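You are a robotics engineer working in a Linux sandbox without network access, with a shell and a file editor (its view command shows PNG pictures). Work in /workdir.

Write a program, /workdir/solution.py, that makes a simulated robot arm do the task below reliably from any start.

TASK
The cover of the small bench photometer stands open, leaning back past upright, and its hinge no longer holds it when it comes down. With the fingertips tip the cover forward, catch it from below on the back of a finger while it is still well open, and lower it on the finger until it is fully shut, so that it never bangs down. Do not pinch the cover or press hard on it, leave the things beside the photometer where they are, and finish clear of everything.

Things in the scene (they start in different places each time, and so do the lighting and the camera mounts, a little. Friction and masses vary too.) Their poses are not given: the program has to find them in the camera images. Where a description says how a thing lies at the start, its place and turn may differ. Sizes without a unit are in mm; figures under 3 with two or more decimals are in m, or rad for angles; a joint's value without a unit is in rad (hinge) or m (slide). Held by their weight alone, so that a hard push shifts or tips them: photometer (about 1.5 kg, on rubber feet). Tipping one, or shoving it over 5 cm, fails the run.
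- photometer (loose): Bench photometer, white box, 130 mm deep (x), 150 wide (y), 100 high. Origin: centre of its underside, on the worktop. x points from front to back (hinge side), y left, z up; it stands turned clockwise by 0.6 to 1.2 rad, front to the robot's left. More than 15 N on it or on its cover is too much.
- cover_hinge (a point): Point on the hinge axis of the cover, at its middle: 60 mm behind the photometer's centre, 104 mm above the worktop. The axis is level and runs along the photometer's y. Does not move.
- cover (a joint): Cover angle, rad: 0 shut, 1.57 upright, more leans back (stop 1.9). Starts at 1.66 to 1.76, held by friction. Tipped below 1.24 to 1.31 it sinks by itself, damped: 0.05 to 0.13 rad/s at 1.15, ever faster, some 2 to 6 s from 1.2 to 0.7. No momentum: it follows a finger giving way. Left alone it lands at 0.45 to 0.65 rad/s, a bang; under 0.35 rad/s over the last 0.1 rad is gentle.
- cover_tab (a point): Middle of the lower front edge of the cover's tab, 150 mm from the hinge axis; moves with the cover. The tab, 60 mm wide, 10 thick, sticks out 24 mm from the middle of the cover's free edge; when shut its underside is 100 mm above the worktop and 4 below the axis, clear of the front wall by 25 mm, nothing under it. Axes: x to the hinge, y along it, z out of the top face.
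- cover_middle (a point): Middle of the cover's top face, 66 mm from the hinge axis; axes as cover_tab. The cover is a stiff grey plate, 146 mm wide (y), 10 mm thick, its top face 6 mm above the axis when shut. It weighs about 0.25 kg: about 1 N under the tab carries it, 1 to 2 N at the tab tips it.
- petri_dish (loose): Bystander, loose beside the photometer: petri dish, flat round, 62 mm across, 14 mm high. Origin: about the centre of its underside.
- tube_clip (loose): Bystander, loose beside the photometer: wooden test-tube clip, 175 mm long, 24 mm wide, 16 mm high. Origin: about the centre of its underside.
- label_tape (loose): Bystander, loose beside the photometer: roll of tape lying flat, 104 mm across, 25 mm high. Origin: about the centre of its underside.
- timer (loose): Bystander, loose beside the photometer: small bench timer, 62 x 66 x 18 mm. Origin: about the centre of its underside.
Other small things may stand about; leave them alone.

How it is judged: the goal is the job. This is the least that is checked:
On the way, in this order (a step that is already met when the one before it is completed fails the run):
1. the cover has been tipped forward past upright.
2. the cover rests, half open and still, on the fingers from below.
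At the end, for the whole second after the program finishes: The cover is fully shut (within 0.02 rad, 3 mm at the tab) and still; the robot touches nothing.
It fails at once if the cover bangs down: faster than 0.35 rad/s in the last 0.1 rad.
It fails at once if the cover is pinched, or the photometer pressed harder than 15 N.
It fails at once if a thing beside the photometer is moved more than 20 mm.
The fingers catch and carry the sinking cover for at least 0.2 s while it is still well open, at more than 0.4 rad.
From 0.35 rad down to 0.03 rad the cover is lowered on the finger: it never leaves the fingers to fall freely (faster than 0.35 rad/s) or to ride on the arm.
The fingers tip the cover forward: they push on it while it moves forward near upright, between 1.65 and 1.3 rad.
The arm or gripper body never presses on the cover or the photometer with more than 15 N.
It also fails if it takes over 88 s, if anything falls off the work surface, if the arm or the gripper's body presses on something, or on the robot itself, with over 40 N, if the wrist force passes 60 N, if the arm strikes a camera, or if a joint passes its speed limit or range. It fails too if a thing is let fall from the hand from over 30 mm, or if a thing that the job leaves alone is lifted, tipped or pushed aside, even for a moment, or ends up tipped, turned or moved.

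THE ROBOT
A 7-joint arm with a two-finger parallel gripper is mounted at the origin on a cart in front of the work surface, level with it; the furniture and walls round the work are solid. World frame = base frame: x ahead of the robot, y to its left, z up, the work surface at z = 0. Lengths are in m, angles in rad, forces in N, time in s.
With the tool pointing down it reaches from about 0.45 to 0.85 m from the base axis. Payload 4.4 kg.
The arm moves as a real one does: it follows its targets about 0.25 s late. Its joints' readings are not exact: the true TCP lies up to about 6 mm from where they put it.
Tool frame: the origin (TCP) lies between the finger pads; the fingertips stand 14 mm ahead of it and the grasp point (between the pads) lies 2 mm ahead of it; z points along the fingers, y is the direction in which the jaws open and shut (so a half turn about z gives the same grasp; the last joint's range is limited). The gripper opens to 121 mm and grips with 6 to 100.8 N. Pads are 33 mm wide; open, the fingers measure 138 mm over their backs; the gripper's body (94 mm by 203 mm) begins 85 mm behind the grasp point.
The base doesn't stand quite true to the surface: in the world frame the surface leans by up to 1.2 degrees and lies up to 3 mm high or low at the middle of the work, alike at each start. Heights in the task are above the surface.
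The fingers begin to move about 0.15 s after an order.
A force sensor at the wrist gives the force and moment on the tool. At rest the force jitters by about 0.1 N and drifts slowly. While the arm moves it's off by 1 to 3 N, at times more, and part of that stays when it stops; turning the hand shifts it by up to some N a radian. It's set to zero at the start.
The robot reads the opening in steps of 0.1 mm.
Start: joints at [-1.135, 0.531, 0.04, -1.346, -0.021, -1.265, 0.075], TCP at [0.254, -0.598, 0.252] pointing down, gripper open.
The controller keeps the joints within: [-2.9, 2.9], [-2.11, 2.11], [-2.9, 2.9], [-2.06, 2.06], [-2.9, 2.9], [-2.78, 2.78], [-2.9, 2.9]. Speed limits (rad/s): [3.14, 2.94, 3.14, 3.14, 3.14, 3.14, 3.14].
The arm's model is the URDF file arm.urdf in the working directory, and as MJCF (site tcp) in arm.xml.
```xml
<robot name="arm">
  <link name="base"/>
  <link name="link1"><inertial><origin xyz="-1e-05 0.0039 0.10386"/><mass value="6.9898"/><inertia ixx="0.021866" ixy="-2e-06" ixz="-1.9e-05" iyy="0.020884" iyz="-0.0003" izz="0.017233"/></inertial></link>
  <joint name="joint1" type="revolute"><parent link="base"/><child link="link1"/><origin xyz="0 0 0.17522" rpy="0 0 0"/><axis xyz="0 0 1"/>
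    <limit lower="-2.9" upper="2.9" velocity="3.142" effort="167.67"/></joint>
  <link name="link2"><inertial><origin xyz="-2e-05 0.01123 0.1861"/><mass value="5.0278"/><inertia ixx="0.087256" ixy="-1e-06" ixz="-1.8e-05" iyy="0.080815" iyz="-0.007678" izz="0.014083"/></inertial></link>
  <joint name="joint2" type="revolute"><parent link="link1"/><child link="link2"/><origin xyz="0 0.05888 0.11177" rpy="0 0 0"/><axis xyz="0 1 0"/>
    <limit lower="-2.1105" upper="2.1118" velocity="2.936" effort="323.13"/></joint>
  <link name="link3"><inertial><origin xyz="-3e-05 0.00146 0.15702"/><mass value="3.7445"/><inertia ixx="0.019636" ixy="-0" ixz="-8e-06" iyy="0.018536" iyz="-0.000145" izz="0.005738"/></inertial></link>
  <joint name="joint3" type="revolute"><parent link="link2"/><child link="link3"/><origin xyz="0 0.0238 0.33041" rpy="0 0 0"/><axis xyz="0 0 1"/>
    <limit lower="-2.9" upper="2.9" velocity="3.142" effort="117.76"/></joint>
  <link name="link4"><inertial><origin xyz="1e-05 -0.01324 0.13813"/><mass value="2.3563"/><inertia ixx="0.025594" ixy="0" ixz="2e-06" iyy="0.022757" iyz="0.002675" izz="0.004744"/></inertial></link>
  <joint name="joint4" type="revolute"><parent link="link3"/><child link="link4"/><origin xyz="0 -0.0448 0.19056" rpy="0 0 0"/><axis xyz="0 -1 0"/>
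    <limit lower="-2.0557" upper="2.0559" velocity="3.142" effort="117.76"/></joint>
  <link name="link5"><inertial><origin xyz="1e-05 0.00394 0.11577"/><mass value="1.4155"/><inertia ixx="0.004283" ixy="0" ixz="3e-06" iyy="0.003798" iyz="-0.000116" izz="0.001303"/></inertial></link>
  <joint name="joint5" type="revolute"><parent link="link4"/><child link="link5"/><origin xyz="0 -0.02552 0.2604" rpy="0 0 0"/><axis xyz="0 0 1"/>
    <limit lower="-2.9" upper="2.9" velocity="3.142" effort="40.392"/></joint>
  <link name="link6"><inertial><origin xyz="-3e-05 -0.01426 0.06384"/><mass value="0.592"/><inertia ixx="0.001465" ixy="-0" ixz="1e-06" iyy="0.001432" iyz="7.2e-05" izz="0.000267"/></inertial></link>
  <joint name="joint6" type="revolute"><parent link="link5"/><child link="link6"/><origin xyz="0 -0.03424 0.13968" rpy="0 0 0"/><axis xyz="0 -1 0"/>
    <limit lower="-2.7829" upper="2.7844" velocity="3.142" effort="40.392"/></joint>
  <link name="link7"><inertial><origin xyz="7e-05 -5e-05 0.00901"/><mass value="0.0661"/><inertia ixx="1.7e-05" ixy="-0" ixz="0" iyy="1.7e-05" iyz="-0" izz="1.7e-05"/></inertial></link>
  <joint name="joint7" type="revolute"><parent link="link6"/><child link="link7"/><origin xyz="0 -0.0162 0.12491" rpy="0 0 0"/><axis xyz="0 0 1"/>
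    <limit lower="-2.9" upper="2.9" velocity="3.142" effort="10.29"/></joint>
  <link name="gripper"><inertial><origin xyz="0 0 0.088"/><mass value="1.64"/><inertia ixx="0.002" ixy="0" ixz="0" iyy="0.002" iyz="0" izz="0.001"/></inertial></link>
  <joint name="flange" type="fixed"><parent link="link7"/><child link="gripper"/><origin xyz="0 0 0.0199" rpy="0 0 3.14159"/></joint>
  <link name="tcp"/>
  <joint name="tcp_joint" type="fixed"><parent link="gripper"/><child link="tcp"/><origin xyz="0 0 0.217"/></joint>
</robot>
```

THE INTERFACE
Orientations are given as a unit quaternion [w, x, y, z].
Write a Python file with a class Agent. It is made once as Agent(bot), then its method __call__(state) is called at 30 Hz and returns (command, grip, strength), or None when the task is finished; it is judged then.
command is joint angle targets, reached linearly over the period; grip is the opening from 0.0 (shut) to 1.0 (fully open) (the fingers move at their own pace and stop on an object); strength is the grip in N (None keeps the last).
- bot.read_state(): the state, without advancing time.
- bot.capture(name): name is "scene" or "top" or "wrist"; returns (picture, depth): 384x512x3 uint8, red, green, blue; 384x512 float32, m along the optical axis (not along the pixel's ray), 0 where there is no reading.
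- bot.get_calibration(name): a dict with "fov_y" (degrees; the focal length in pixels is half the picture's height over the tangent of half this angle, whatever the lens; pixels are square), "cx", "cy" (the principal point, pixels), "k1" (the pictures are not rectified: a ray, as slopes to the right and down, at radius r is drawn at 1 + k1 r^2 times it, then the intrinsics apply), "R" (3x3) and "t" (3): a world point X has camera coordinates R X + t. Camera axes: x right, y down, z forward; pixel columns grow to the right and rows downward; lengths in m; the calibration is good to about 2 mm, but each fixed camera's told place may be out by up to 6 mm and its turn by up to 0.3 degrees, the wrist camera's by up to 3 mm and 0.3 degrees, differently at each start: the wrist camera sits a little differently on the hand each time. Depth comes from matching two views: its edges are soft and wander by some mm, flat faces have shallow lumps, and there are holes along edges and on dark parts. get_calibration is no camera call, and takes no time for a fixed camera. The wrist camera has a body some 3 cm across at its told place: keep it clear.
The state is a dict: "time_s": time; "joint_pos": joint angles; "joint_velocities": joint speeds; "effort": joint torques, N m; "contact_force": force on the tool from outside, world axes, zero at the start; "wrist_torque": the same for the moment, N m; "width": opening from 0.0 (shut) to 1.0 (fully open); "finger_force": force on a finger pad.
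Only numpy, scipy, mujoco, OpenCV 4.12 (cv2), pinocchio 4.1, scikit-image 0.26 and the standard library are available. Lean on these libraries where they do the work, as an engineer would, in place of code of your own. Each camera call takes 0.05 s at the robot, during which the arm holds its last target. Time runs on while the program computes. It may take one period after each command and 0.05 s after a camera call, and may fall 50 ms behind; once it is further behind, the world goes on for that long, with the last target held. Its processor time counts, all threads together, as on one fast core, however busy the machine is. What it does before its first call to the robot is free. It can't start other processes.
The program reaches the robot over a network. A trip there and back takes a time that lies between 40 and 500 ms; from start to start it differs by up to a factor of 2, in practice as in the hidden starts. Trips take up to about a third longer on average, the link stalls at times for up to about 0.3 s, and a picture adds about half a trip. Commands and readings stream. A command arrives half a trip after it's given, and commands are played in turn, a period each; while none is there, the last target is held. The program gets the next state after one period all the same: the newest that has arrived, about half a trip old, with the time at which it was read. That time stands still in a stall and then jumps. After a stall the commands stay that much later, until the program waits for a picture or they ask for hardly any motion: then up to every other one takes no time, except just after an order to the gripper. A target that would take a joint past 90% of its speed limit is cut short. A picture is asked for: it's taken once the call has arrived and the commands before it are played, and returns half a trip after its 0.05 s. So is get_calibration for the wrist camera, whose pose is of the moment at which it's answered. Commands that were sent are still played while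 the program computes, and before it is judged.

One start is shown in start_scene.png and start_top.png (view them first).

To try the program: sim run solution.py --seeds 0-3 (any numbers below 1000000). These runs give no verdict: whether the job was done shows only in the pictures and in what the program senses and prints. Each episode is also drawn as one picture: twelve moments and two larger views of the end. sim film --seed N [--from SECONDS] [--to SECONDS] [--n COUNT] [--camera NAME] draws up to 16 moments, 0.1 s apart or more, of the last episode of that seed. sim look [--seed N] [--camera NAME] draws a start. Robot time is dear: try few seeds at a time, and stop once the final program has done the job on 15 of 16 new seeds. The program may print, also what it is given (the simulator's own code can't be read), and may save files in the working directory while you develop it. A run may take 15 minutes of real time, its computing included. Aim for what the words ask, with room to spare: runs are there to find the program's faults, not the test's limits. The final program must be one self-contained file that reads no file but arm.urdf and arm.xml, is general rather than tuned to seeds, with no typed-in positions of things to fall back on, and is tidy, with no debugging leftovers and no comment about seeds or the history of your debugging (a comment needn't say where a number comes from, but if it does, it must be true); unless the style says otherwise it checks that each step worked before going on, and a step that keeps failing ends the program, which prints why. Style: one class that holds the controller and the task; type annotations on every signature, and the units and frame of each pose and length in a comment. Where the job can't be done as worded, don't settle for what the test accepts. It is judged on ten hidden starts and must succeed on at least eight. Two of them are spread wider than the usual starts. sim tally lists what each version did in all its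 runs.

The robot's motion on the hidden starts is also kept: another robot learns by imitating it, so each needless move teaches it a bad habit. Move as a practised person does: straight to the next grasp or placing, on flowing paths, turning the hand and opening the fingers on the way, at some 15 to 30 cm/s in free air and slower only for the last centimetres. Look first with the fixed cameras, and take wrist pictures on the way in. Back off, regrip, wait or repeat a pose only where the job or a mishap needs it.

View /workdir/start_scene.png

View /workdir/start_top.png

```bash
cd /workdir; ls -la; cat arm.xml; sim --help; sim run --help; nproc; python -V
```

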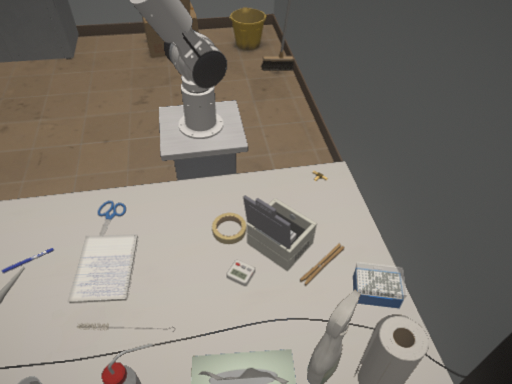

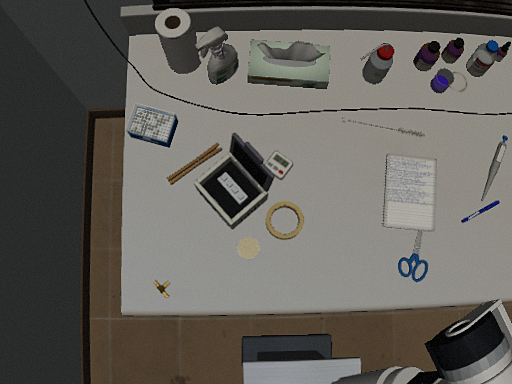

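```text
total 552
drwxr-xr-x  3 agent agent   4096 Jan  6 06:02 .
drwxr-xr-x 23 root  root    4096 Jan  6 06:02 ..
-rw-r--r--  1 agent agent   3484 Jan  1  1970 arm.urdf
-rw-r--r--  1 agent agent   2417 Jan  1  1970 arm.xml
drwxr-xr-x  2 agent agent   4096 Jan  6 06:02 pics
-rw-r--r--  1 agent agent 216028 Jan  1  1970 start_scene.png
-rw-r--r--  1 agent agent 326787 Jan  1  1970 start_top.png
<mujoco model="arm">
  <compiler angle="radian" eulerseq="XYZ"/>
  <worldbody>
    <body name="link1" pos="0 0 0.17522" euler="0 0 0">
      <joint name="joint1" axis="0 0 1" range="-2.9 2.9" armature="4.79"/>
      <inertial pos="-1e-05 0.0039 0.10386" mass="6.9898" fullinertia="0.021866 0.020884 0.017233 -2e-06 -1.9e-05 -0.0003"/>
      <body name="link2" pos="0 0.05888 0.11177" euler="0 0 0">
        <joint name="joint2" axis="0 1 0" range="-2.1105 2.1118" armature="12.2"/>
        <inertial pos="-2e-05 0.01123 0.1861" mass="5.0278" fullinertia="0.087256 0.080815 0.014083 -1e-06 -1.8e-05 -0.007678"/>
        <body name="link3" pos="0 0.0238 0.33041" euler="0 0 0">
          <joint name="joint3" axis="0 0 1" range="-2.9 2.9" armature="2.65"/>
          <inertial pos="-3e-05 0.00146 0.15702" mass="3.7445" fullinertia="0.019636 0.018536 0.005738 -0 -8e-06 -0.000145"/>
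          <body name="link4" pos="0 -0.0448 0.19056" euler="0 0 0">
            <joint name="joint4" axis="0 -1 0" range="-2.0557 2.0559" armature="1.63"/>
            <inertial pos="1e-05 -0.01324 0.13813" mass="2.3563" fullinertia="0.025594 0.022757 0.004744 0 2e-06 0.002675"/>
            <body name="link5" pos="0 -0.02552 0.2604" euler="0 0 0">
              <joint name="joint5" axis="0 0 1" range="-2.9 2.9" armature="0.284"/>
              <inertial pos="1e-05 0.00394 0.11577" mass="1.4155" fullinertia="0.004283 0.003798 0.001303 0 3e-06 -0.000116"/>
              <body name="link6" pos="0 -0.03424 0.13968" euler="0 0 0">
                <joint name="joint6" axis="0 -1 0" range="-2.7829 2.7844" armature="0.27"/>
                <inertial pos="-3e-05 -0.01426 0.06384" mass="0.592" fullinertia="0.001465 0.001432 0.000267 -0 1e-06 7.2e-05"/>
                <body name="link7" pos="0 -0.0162 0.12491" euler="0 0 0">
                  <joint name="joint7" axis="0 0 1" range="-2.9 2.9" armature="0.0303"/>
                  <inertial pos="7e-05 -5e-05 0.00901" mass="0.0661" fullinertia="1.7e-05 1.7e-05 1.7e-05 -0 0 -0"/>
                  <body name="gripper" pos="0 0 0.0199" euler="0 0 3.14159">
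                    <inertial pos="0 0 0.088" mass="1.64" diaginertia="0.002 0.002 0.001"/>
                    <site name="tcp" pos="0 0 0.217"/>
                  </body>
                </body>
              </body>
            </body>
          </body>
        </body>
      </body>
    </body>
  </worldbody>
</mujoco>usage: sim [-h] {run,look,film,tally} ...

positional arguments:
  {run,look,film,tally}

options:
  -h, --help            show this help message and exit
usage: sim run [-h] [--seeds SEEDS] [--film] program

positional arguments:
  program

options:
  -h, --help     show this help message and exit
  --seeds SEEDS
  --film
4
Python 3.13.15
```

```bash
cd /workdir; sim look --help; sim film --help; sim tally; python -c "
import cv2
a=cv2.imread('start_scene.png')[170:300,190:360];b=cv2.imread('start_top.png')[120:250,150:320]
cv2.imwrite('pics/z.png',cv2.resize(cv2.hconcat([a,b]),None,fx=5,fy=5,interpolation=cv2.INTER_CUBIC))"; sim look --seed 1 --camera wrist; ls pics; python -c "import matplotlib; print(matplotlib.__version__)"
```

View /workdir/pics/z.png

```text
usage: sim look [-h] [--seed SEED] [--camera CAMERA]

options:
  -h, --help       show this help message and exit
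  --seed SEED
  --camera CAMERA
usage: sim film [-h] [--seed SEED] [--from START] [--to STOP] [--n N]
                [--camera CAMERA]

options:
  -h, --help       show this help message and exit
  --seed SEED
  --from START
  --to STOP
  --n N
  --camera CAMERA
no runs yet
picture: /workdir/pics/look_1.png
look_1.png
z.png
Traceback (most recent call last):
  File "<string>", line 1, in <module>
    import matplotlib; print(matplotlib.__version__)
    ^^^^^^^^^^^^^^^^^
ModuleNotFoundError: No module named 'matplotlib'
```

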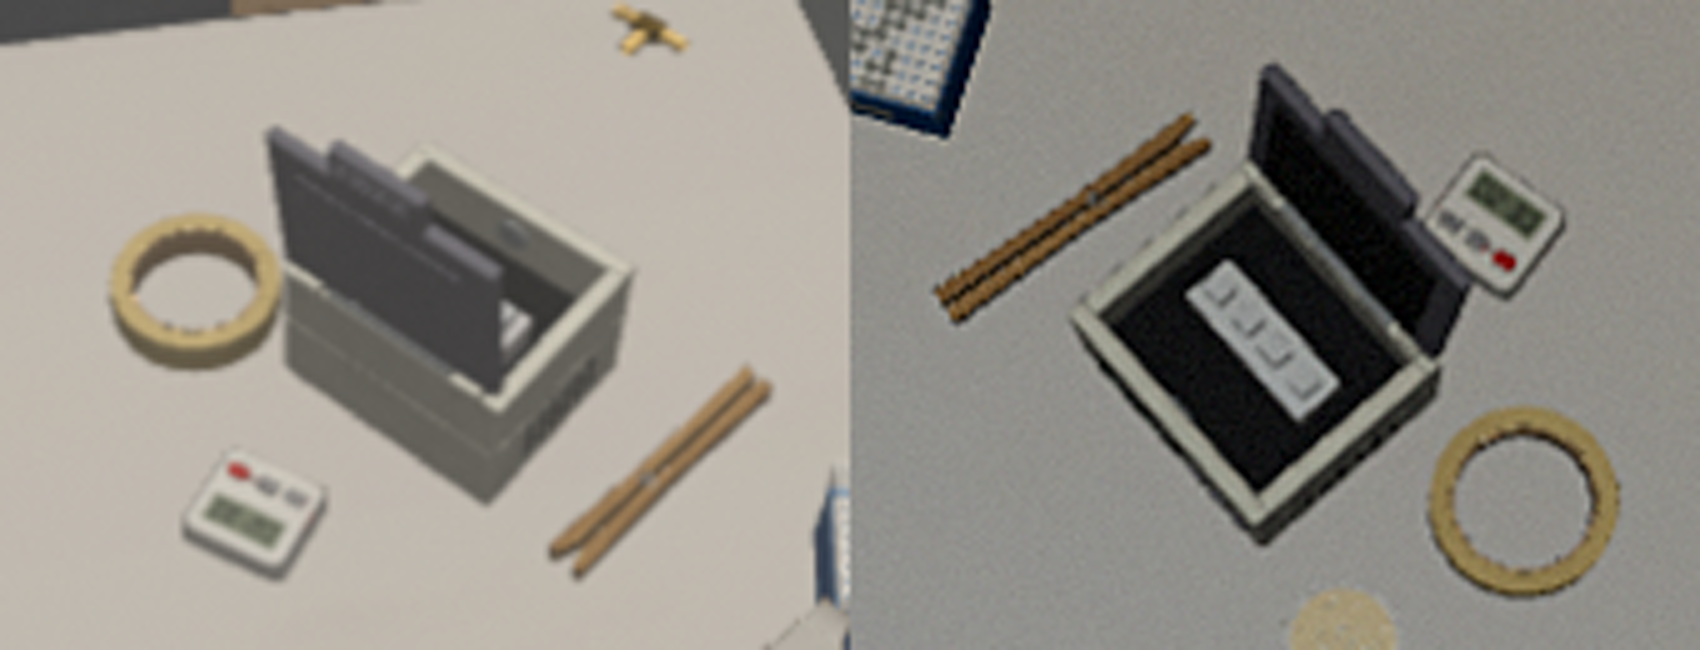

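View /workdir/pics/look_1.png

```bash
cd /workdir; mkdir -p data; cat > grab.py <<'E'
import numpy as np, pickle, time, glob
class Agent:
    def __init__(s,bot):
        s.bot=bot; d={}
        st=bot.read_state(); print(st)
        for n in ['top','scene','wrist']:
            d[n]=bot.capture(n)+(bot.get_calibration(n),)
            print(n,d[n][2],bot.read_state()['time_s'])
        d['state']=st
        k=len(glob.glob('/workdir/data/g*.pkl'))
        pickle.dump(d,open(f'/workdir/data/g{k}_{int(time.time()*1000)%100000}.pkl','wb'))
    def __call__(s,st): return None
E
sim run grab.py --seeds 0-5; ls data pics
```

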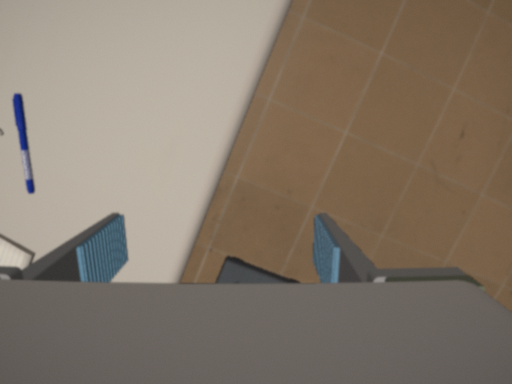

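```text
seed 0: ran (2.41 s)
  peaks (forces smoothed over 0.04 s; joint_speed as a share of its limit): {'wrist_N': 0.02, 'joint_speed': 0.0}
  printed:
    {'time_s': 0.0, 'joint_pos': array([-1.13472064,  0.53119603,  0.04041513, -1.34581987, -0.0212695 ,
           -1.26508306,  0.07544838]), 'joint_velocities': array([-0.00151098, -0.00064322, -0.00107507,  0.00019272,  0.00063633,
            0.00175412,  0.00027128]), 'effort': array([-1.76193690e-01, -4.96702117e+01, -2.11992904e+00,  1.83242028e+01,
           -1.05743588e+00,  4.34808570e-02,  4.92445668e-03]), 'contact_force': array([0., 0., 0.]), 'wrist_torque': array([-0.00386903, -0.00250263, -0.00581964]), 'finger_force': 0.0, 'width': 1.000462351387054}
    top {'fov_y': 39.281165268360205, 'cx': 249.91420276367953, 'cy': 198.9724266008335, 'k1': -0.2494668526849455, 'R': array([[ 0.00257507, -0.99996278, -0.00823472],
           [-0.98296925, -0.00101798, -0.1837673 ],
           [ 0.18375208,  0.00856769, -0.98293528]]), 't': array([0.13339501, 0.57748531, 1.36989855])} 0.2167
    scene {'fov_y': 49.367981218597414, 'cx': 254.9740086379933, 'cy': 187.73043176943682, 'k1': 0.0434129776804842, 'R': array([[ 0.18649304,  0.98244515, -0.00467788],
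           [ 0.69428475, -0.13515873, -0.70689518],
           [-0.695118  ,  0.12858325, -0.70730285]]), 't': array([-0.20288572, -0.23436734,  1.62339288])} 0.5333
    wrist {'fov_y': 57.87301168363697, 'cx': 255.51457711026177, 'cy': 195.24652551191713, 'k1': -0.09032132019475242, 'R': array([[-9.20415455e-01, -3.90941454e-01, -4.12199219e-04],
           [-3.80279092e-01,  8.95066891e-01,  2.32901424e-01],
           [-9.06818756e-02,  2.14522821e-01, -9.72500260e-01]]), 't': array([-0.02128404,  0.60353613,  0.60663455])} 1.025
seed 1: ran (3.03 s)
  peaks (forces smoothed over 0.04 s; joint_speed as a share of its limit): {'wrist_N': 0.02, 'joint_speed': 0.0}
  printed:
    {'time_s': 0.0, 'joint_pos': array([-1.13468948,  0.53122459,  0.04037167, -1.34585089, -0.0212607 ,
           -1.26500064,  0.07538679]), 'joint_velocities': array([-0.00130902, -0.00013031,  0.00155988,  0.0013875 ,  0.00080969,
            0.00070579,  0.00066696]), 'effort': array([-1.75463731e-01, -4.96647801e+01, -2.11731788e+00,  1.83306685e+01,
           -1.05259748e+00,  4.55669685e-02,  4.83941258e-03]), 'contact_force': array([0., 0., 0.]), 'wrist_torque': array([ 0.00574288, -0.01313944,  0.00388744]), 'finger_force': 0.0, 'width': 1.000462351387054}
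    top {'fov_y': 39.281165268360205, 'cx': 249.91420276367953, 'cy': 198.9724266008335, 'k1': -0.2494668526849455, 'R': array([[-0.01907369, -0.999794  , -0.00693862],
           [-0.98700015,  0.01993639, -0.15947805],
           [ 0.15958353,  0.00380658, -0.98717709]]), 't': array([0.12764547, 0.54013113, 1.37981547])} 0.3333
    scene {'fov_y': 49.367981218597414, 'cx': 254.9740086379933, 'cy': 187.73043176943682, 'k1': 0.0434129776804842, 'R': array([[ 0.18174993,  0.98326911,  0.01219889],
           [ 0.71506947, -0.12363918, -0.6880327 ],
           [-0.67501304,  0.13377295, -0.72557714]]), 't': array([-0.2341382 , -0.28739358,  1.62533455])} 0.8167
    wrist {'fov_y': 57.87301168363697, 'cx': 255.51457711026177, 'cy': 195.24652551191713, 'k1': -0.09032132019475242, 'R': array([[-9.20415477e-01, -3.90941402e-01, -4.12054551e-04],
           [-3.80279031e-01,  8.95066975e-01,  2.32901199e-01],
           [-9.06819048e-02,  2.14522564e-01, -9.72500314e-01]]), 't': array([-0.02128374,  0.60353626,  0.60663471])} 1.5833
seed 2: ran (3.22 s)
  peaks (forces smoothed over 0.04 s; joint_speed as a share of its limit): {'wrist_N': 0.02, 'joint_speed': 0.0}
  printed:
    {'time_s': 0.0, 'joint_pos': array([-1.13464753,  0.53122566,  0.04039172, -1.34582277, -0.0212946 ,
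           -1.26497563,  0.07540755]), 'joint_velocities': array([ 7.31043549e-04,  4.20728436e-04,  8.96390994e-04, -8.14139600e-04,
            6.39200059e-04,  1.09174356e-06,  2.40042218e-04]), 'effort': array([-1.76291678e-01, -4.96697657e+01, -2.12543582e+00,  1.83241436e+01,
           -1.05594783e+00,  4.38494914e-02, -9.50667695e-04]), 'contact_force': array([0., 0., 0.]), 'wrist_torque': array([ 0.00144632,  0.00754557, -0.0041096 ]), 'finger_force': 0.0, 'width': 1.000462351387054}
    top {'fov_y': 39.281165268360205, 'cx': 249.91420276367953, 'cy': 198.9724266008335, 'k1': -0.2494668526849455, 'R': array([[-0.02903449, -0.99940462, -0.01863852],
           [-0.98340418,  0.0319005 , -0.17860175],
           [ 0.17908999,  0.01314358, -0.9837449 ]]), 't': array([0.14001372, 0.55735413, 1.3985533 ])} 0.375
    scene {'fov_y': 49.367981218597414, 'cx': 254.9740086379933, 'cy': 187.73043176943682, 'k1': 0.0434129776804842, 'R': array([[ 0.16171749,  0.98664225,  0.01960931],
           [ 0.71641749, -0.10371377, -0.68991988],
           [-0.67867035,  0.12562056, -0.72362009]]), 't': array([-0.1926594 , -0.26993428,  1.62055354])} 0.9
    wrist {'fov_y': 57.87301168363697, 'cx': 255.51457711026177, 'cy': 195.24652551191713, 'k1': -0.09032132019475242, 'R': array([[-9.20415332e-01, -3.90941744e-01, -4.11936585e-04],
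           [-3.80279313e-01,  8.95066785e-01,  2.32901471e-01],
           [-9.06821963e-02,  2.14522735e-01, -9.72500250e-01]]), 't': array([-0.02127768,  0.60353669,  0.6066325 ])} 1.7583
seed 3: ran (2.91 s)
  peaks (forces smoothed over 0.04 s; joint_speed as a share of its limit): {'wrist_N': 0.02, 'joint_speed': 0.0}
  printed:
    {'time_s': 0.0, 'joint_pos': array([-1.13467776,  0.53122005,  0.04036059, -1.34582632, -0.02121875,
           -1.26501706,  0.07541738]), 'joint_velocities': array([ 1.01324131e-05,  6.93303440e-04, -2.03822153e-04, -4.92577829e-04,
           -2.99118806e-05, -1.18286947e-03,  5.99371571e-05]), 'effort': array([-1.70777198e-01, -4.96674462e+01, -2.12260005e+00,  1.83191832e+01,
           -1.05608905e+00,  4.70021231e-02,  5.97300884e-03]), 'contact_force': array([0., 0., 0.]), 'wrist_torque': array([-0.00382213, -0.00531346, -0.0081252 ]), 'finger_force': 0.0, 'width': 1.000462351387054}
    top {'fov_y': 39.281165268360205, 'cx': 249.91420276367953, 'cy': 198.9724266008335, 'k1': -0.2494668526849455, 'R': array([[-0.01236116, -0.99980422, -0.01545086],
           [-0.98594562,  0.01476155, -0.16641315],
           [ 0.16660865,  0.01317665, -0.98593506]]), 't': array([0.13005062, 0.55605817, 1.39796031])} 0.3
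    scene {'fov_y': 49.367981218597414, 'cx': 254.9740086379933, 'cy': 187.73043176943682, 'k1': 0.0434129776804842, 'R': array([[ 0.17099048,  0.98498601,  0.02376568],
           [ 0.70816632, -0.10609345, -0.69802912],
           [-0.68502753,  0.13618639, -0.71567489]]), 't': array([-0.22231965, -0.25357204,  1.62963266])} 0.7583
    wrist {'fov_y': 57.87301168363697, 'cx': 255.51457711026177, 'cy': 195.24652551191713, 'k1': -0.09032132019475242, 'R': array([[-9.20415396e-01, -3.90941593e-01, -4.12292017e-04],
           [-3.80279259e-01,  8.95066851e-01,  2.32901303e-01],
           [-9.06817777e-02,  2.14522732e-01, -9.72500289e-01]]), 't': array([-0.02128173,  0.60353622,  0.60663506])} 1.4833
seed 4: ran (2.46 s)
  peaks (forces smoothed over 0.04 s; joint_speed as a share of its limit): {'wrist_N': 0.02, 'joint_speed': 0.0}
  printed:
    {'time_s': 0.0, 'joint_pos': array([-1.13468214,  0.5312259 ,  0.04038292, -1.34580133, -0.0212542 ,
           -1.26501918,  0.07534975]), 'joint_velocities': array([-5.29202349e-04, -6.84537276e-04, -5.65318652e-04,  5.18441065e-04,
            4.99779121e-04, -6.19194216e-04,  5.63562810e-05]), 'effort': array([-1.74342457e-01, -4.96741615e+01, -2.12458493e+00,  1.83251397e+01,
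           -1.05855994e+00,  5.10000703e-02, -2.26646992e-03]), 'contact_force': array([0., 0., 0.]), 'wrist_torque': array([ 0.01509188, -0.01083962,  0.01620696]), 'finger_force': 0.0, 'width': 1.000462351387054}
    top {'fov_y': 39.281165268360205, 'cx': 249.91420276367953, 'cy': 198.9724266008335, 'k1': -0.2494668526849455, 'R': array([[-0.03197603, -0.99945247, -0.00850297],
           [-0.98190781,  0.03300106, -0.18646174],
           [ 0.18664025,  0.00238682, -0.98242543]]), 't': array([0.13320851, 0.57738611, 1.36078188])} 0.2417
    scene {'fov_y': 49.367981218597414, 'cx': 254.9740086379933, 'cy': 187.73043176943682, 'k1': 0.0434129776804842, 'R': array([[ 0.15015175,  0.98858754,  0.01221174],
           [ 0.7230881 , -0.10138603, -0.68327482],
           [-0.67423887,  0.11142508, -0.73005918]]), 't': array([-0.1951756 , -0.28346179,  1.6398508 ])} 0.5583
    wrist {'fov_y': 57.87301168363697, 'cx': 255.51457711026177, 'cy': 195.24652551191713, 'k1': -0.09032132019475242, 'R': array([[-9.20415459e-01, -3.90941444e-01, -4.12187658e-04],
           [-3.80279068e-01,  8.95066867e-01,  2.32901554e-01],
           [-9.06819343e-02,  2.14522937e-01, -9.72500229e-01]]), 't': array([-0.02128581,  0.60353585,  0.60663515])} 1.075
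seed 5: ran (3.28 s)
  peaks (forces smoothed over 0.04 s; joint_speed as a share of its limit): {'wrist_N': 0.02, 'joint_speed': 0.0}
  printed:
    {'time_s': 0.0, 'joint_pos': array([-1.13467541,  0.53119286,  0.04037481, -1.34587384, -0.02124828,
           -1.26505834,  0.07534032]), 'joint_velocities': array([-0.0008073 , -0.00129548,  0.00048871,  0.00017119,  0.00057886,
           -0.00208442, -0.00074438]), 'effort': array([-1.72076954e-01, -4.96754808e+01, -2.11960679e+00,  1.83166830e+01,
           -1.05954009e+00,  4.25005646e-02,  7.14100683e-03]), 'contact_force': array([0., 0., 0.]), 'wrist_torque': array([-0.00127544,  0.00341394,  0.00547259]), 'finger_force': 0.0, 'width': 1.000462351387054}
    top {'fov_y': 39.281165268360205, 'cx': 249.91420276367953, 'cy': 198.9724266008335, 'k1': -0.2494668526849455, 'R': array([[-0.02004015, -0.99974852, -0.0100647 ],
           [-0.98111934,  0.02160158, -0.19219318],
           [ 0.19236226,  0.00602309, -0.9813055 ]]), 't': array([0.13073091, 0.56672861, 1.39293169])} 0.3833
    scene {'fov_y': 49.367981218597414, 'cx': 254.9740086379933, 'cy': 187.73043176943682, 'k1': 0.0434129776804842, 'R': array([[ 0.17974749,  0.98370978, -0.00243114],
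           [ 0.70445479, -0.13044507, -0.69765861],
           [-0.68661073,  0.12368976, -0.71642623]]), 't': array([-0.22451761, -0.25470673,  1.62280691])} 0.9083
    wrist {'fov_y': 57.87301168363697, 'cx': 255.51457711026177, 'cy': 195.24652551191713, 'k1': -0.09032132019475242, 'R': array([[-9.20415480e-01, -3.90941394e-01, -4.12044243e-04],
           [-3.80279018e-01,  8.95066969e-01,  2.32901244e-01],
           [-9.06819300e-02,  2.14522602e-01, -9.72500304e-01]]), 't': array([-0.02127746,  0.60353684,  0.60663246])} 1.8083
6 run
data:
g0_31830.pkl
g1_31858.pkl
g2_34020.pkl
g3_34527.pkl
g4_44604.pkl
g5_48310.pkl

pics:
look_1.png
z.png
```

```bash
cd /workdir; cat > util.py <<'E'
import numpy as np, cv2, pickle, glob, mujoco
def cloud(depth,c):
    h,w=depth.shape; f=h/2/np.tan(np.radians(c['fov_y'])/2)
    u,v=np.meshgrid(np.arange(w),np.arange(h))
    xd=(u-c['cx'])/f; yd=(v-c['cy'])/f
    x,y=xd.copy(),yd.copy()
    for _ in range(20):
        s=1+c['k1']*(x*x+y*y); x,y=xd/s,yd/s
    P=np.stack([x*depth,y*depth,depth],-1)
    return (P-c['t'])@c['R']
m=mujoco.MjModel.from_xml_path('/workdir/arm.xml'); D=mujoco.MjData(m)
def fk(q):
    D.qpos[:]=q; mujoco.mj_kinematics(m,D); return D.site_xpos[0].copy(),D.site_xmat[0].reshape(3,3).copy()
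def scatter(P,C,a,b,ra,rb,s=2000,grid=0.01,r=1):
    W=int((ra[1]-ra[0])*s);H=int((rb[1]-rb[0])*s); im=np.full((H,W,3),255,np.uint8)
    for g in np.arange(np.ceil(ra[0]/grid),ra[1]/grid):
        x=int((g*grid-ra[0])*s); im[:,min(x,W-1)]=(150,150,255) if g==0 else (200 if g%5==0 else 235)
    for g in np.arange(np.ceil(rb[0]/grid),rb[1]/grid):
        y=int((rb[1]-g*grid)*s); im[min(y,H-1)]=(150,150,255) if g==0 else (200 if g%5==0 else 235)
    C=np.broadcast_to(np.array(C),(len(P),3))
    for p,c in zip(P,C):
        cv2.circle(im,(int((p[a]-ra[0])*s),int((rb[1]-p[b])*s)),r,[int(k) for k in c],-1)
    return im
E
python - <<'E'
from util import *
fs=sorted(glob.glob('data/g*.pkl'));rows=[]
for f in fs:
    d=pickle.load(open(f,'rb'));r=[]
    for n,sl in (('top',np.s_[90:290,130:360]),('scene',np.s_[140:340,170:400])):
        im,dep,c=d[n];P=cloud(dep,c)
        z=cv2.applyColorMap(np.clip((P[...,2]+.02)/.3*255,0,255).astype(np.uint8),cv2.COLORMAP_TURBO);z[dep==0]=0
        r+=[im[sl][...,::-1],z[sl]]
    rows.append(np.hstack(r))
cv2.imwrite('pics/a.png',cv2.resize(np.vstack(rows),None,fx=1.6,fy=1.6))
d=pickle.load(open(fs[0],'rb'));im,dep,c=d['wrist'];p,R=fk(d['state']['joint_pos'])
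print(p,R); print('cam in tool',R.T@(-c['R'].T@c['t']-p),(c['R']@R).T)
P=(cloud(dep,c)-p)@R;k=(dep>0)&(dep<.3);print(dep[dep>0].min())
a=scatter(P[k],im[k][:,::-1],1,2,(-.11,.11),(-.13,.03),4000);b=scatter(P[k],im[k][:,::-1],0,2,(-.08,.08),(-.13,.03),4000)
cv2.imwrite('pics/b.png',np.hstack([a,b]))
E
```

View /workdir/pics/a.png

View /workdir/pics/b.png

```text
[ 0.25430095 -0.59817247  0.25243884] [[ 3.91202853e-01 -9.20304467e-01  1.26231294e-04]
 [-9.20304473e-01 -3.91202837e-01  1.34492499e-04]
 [-7.43920076e-05 -1.68785074e-04 -9.99999983e-01]]
cam in tool [ 0.07822039  0.02167003 -0.19694999] [[-2.84008979e-04 -9.72517708e-01 -2.32828749e-01]
 [ 9.99999930e-01 -2.19558709e-04 -3.02729912e-04]
 [ 2.43290620e-04 -2.32828818e-01  9.72517703e-01]]
0.05942575
```

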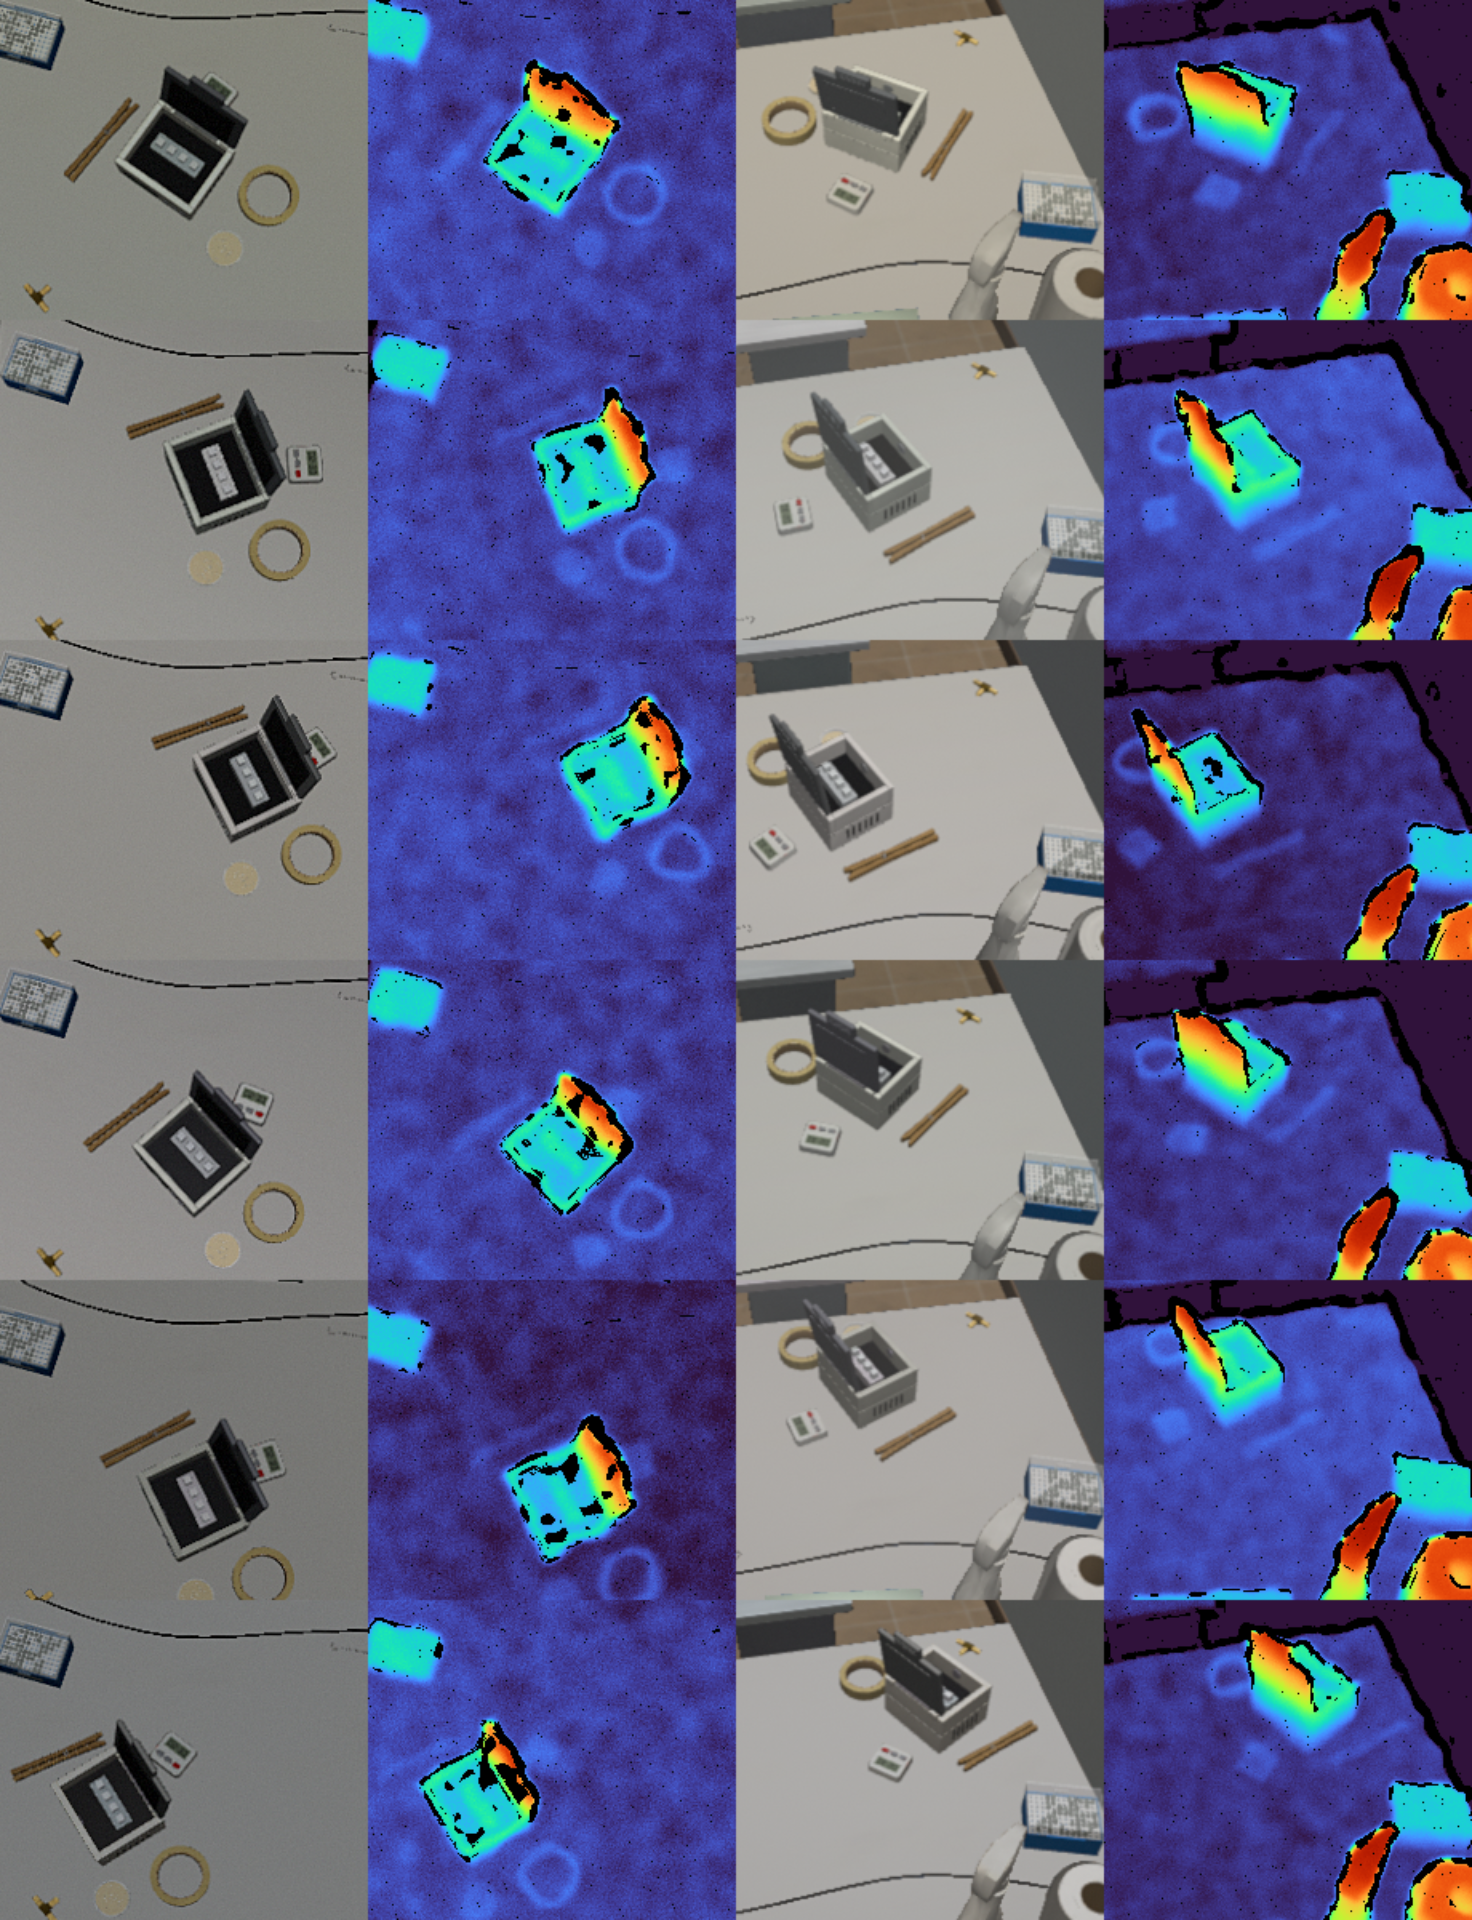

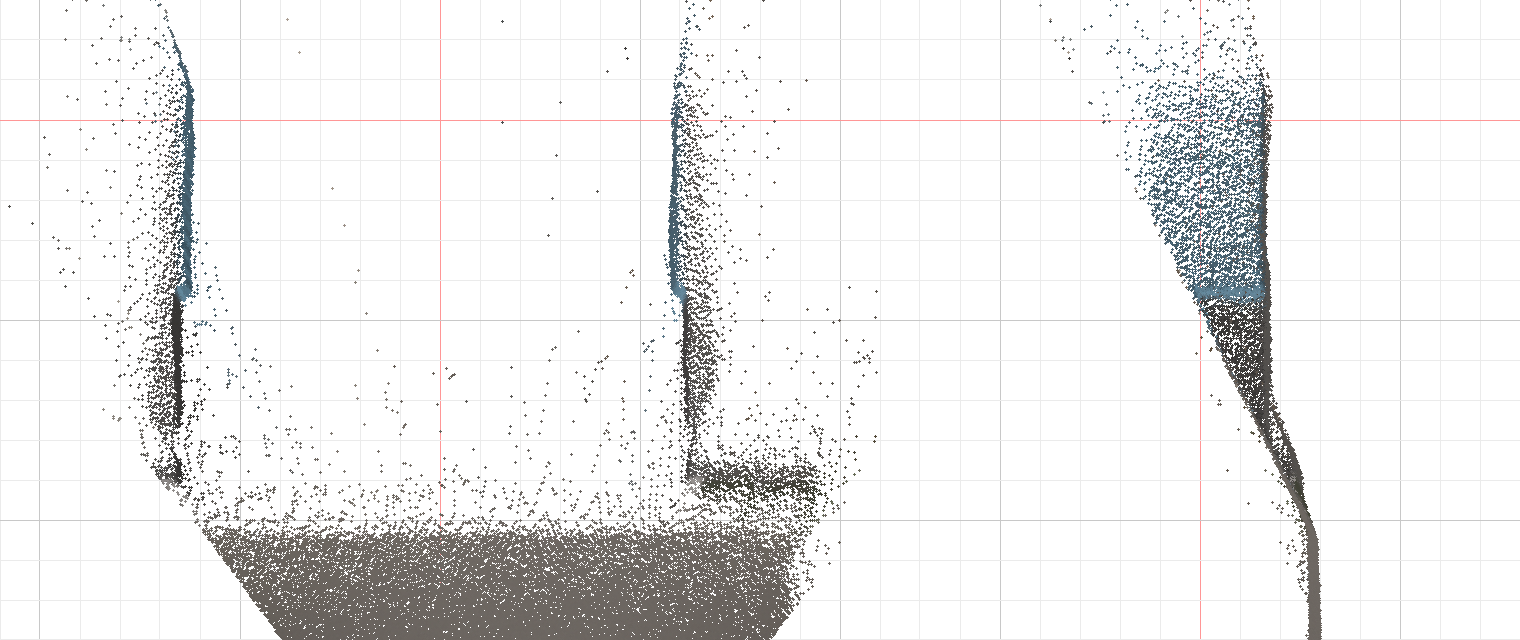

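```bash
cd /workdir; python - <<'E'
from util import *
fs=sorted(glob.glob('data/g*.pkl'))
d=pickle.load(open(fs[0],'rb'));Ps=[];Cs=[]
for n in ('top','scene'):
    im,dep,c=d[n];P=cloud(dep,c);k=dep>0;Ps.append(P[k][::3]);Cs.append(im[k][::3,::-1])
P=np.vstack(Ps);C=np.vstack(Cs);k=P[:,2]>-.03
a=scatter(P[k],C[k],1,0,(-.8,1.),(-.3,1.2),500,.1,0);b=scatter(P,C,1,2,(-.8,1.),(-.8,.7),500,.1,0)
cv2.imwrite('pics/a.png',np.hstack([a,b]))
for f in fs:
    d=pickle.load(open(f,'rb'));im,dep,c=d['scene'];P=cloud(dep,c)[dep>0];k=(P[:,1]>.55)&(P[:,2]>0.05)&(P[:,0]>0)&(P[:,0]<.9);print(np.percentile(P[k,1],[1,50,99]),k.sum())
E
```

View /workdir/pics/a.png

```text
[0.82733384 0.83639552 0.84677223] 15805
[0.83324187 0.8429031  0.85224085] 14043
[0.83621386 0.84558831 0.85584518] 13190
[0.82731061 0.83508456 0.84400257] 16535
[0.82358473 0.83281239 0.84111539] 14433
[0.82944608 0.83826311 0.84726021] 15436
```

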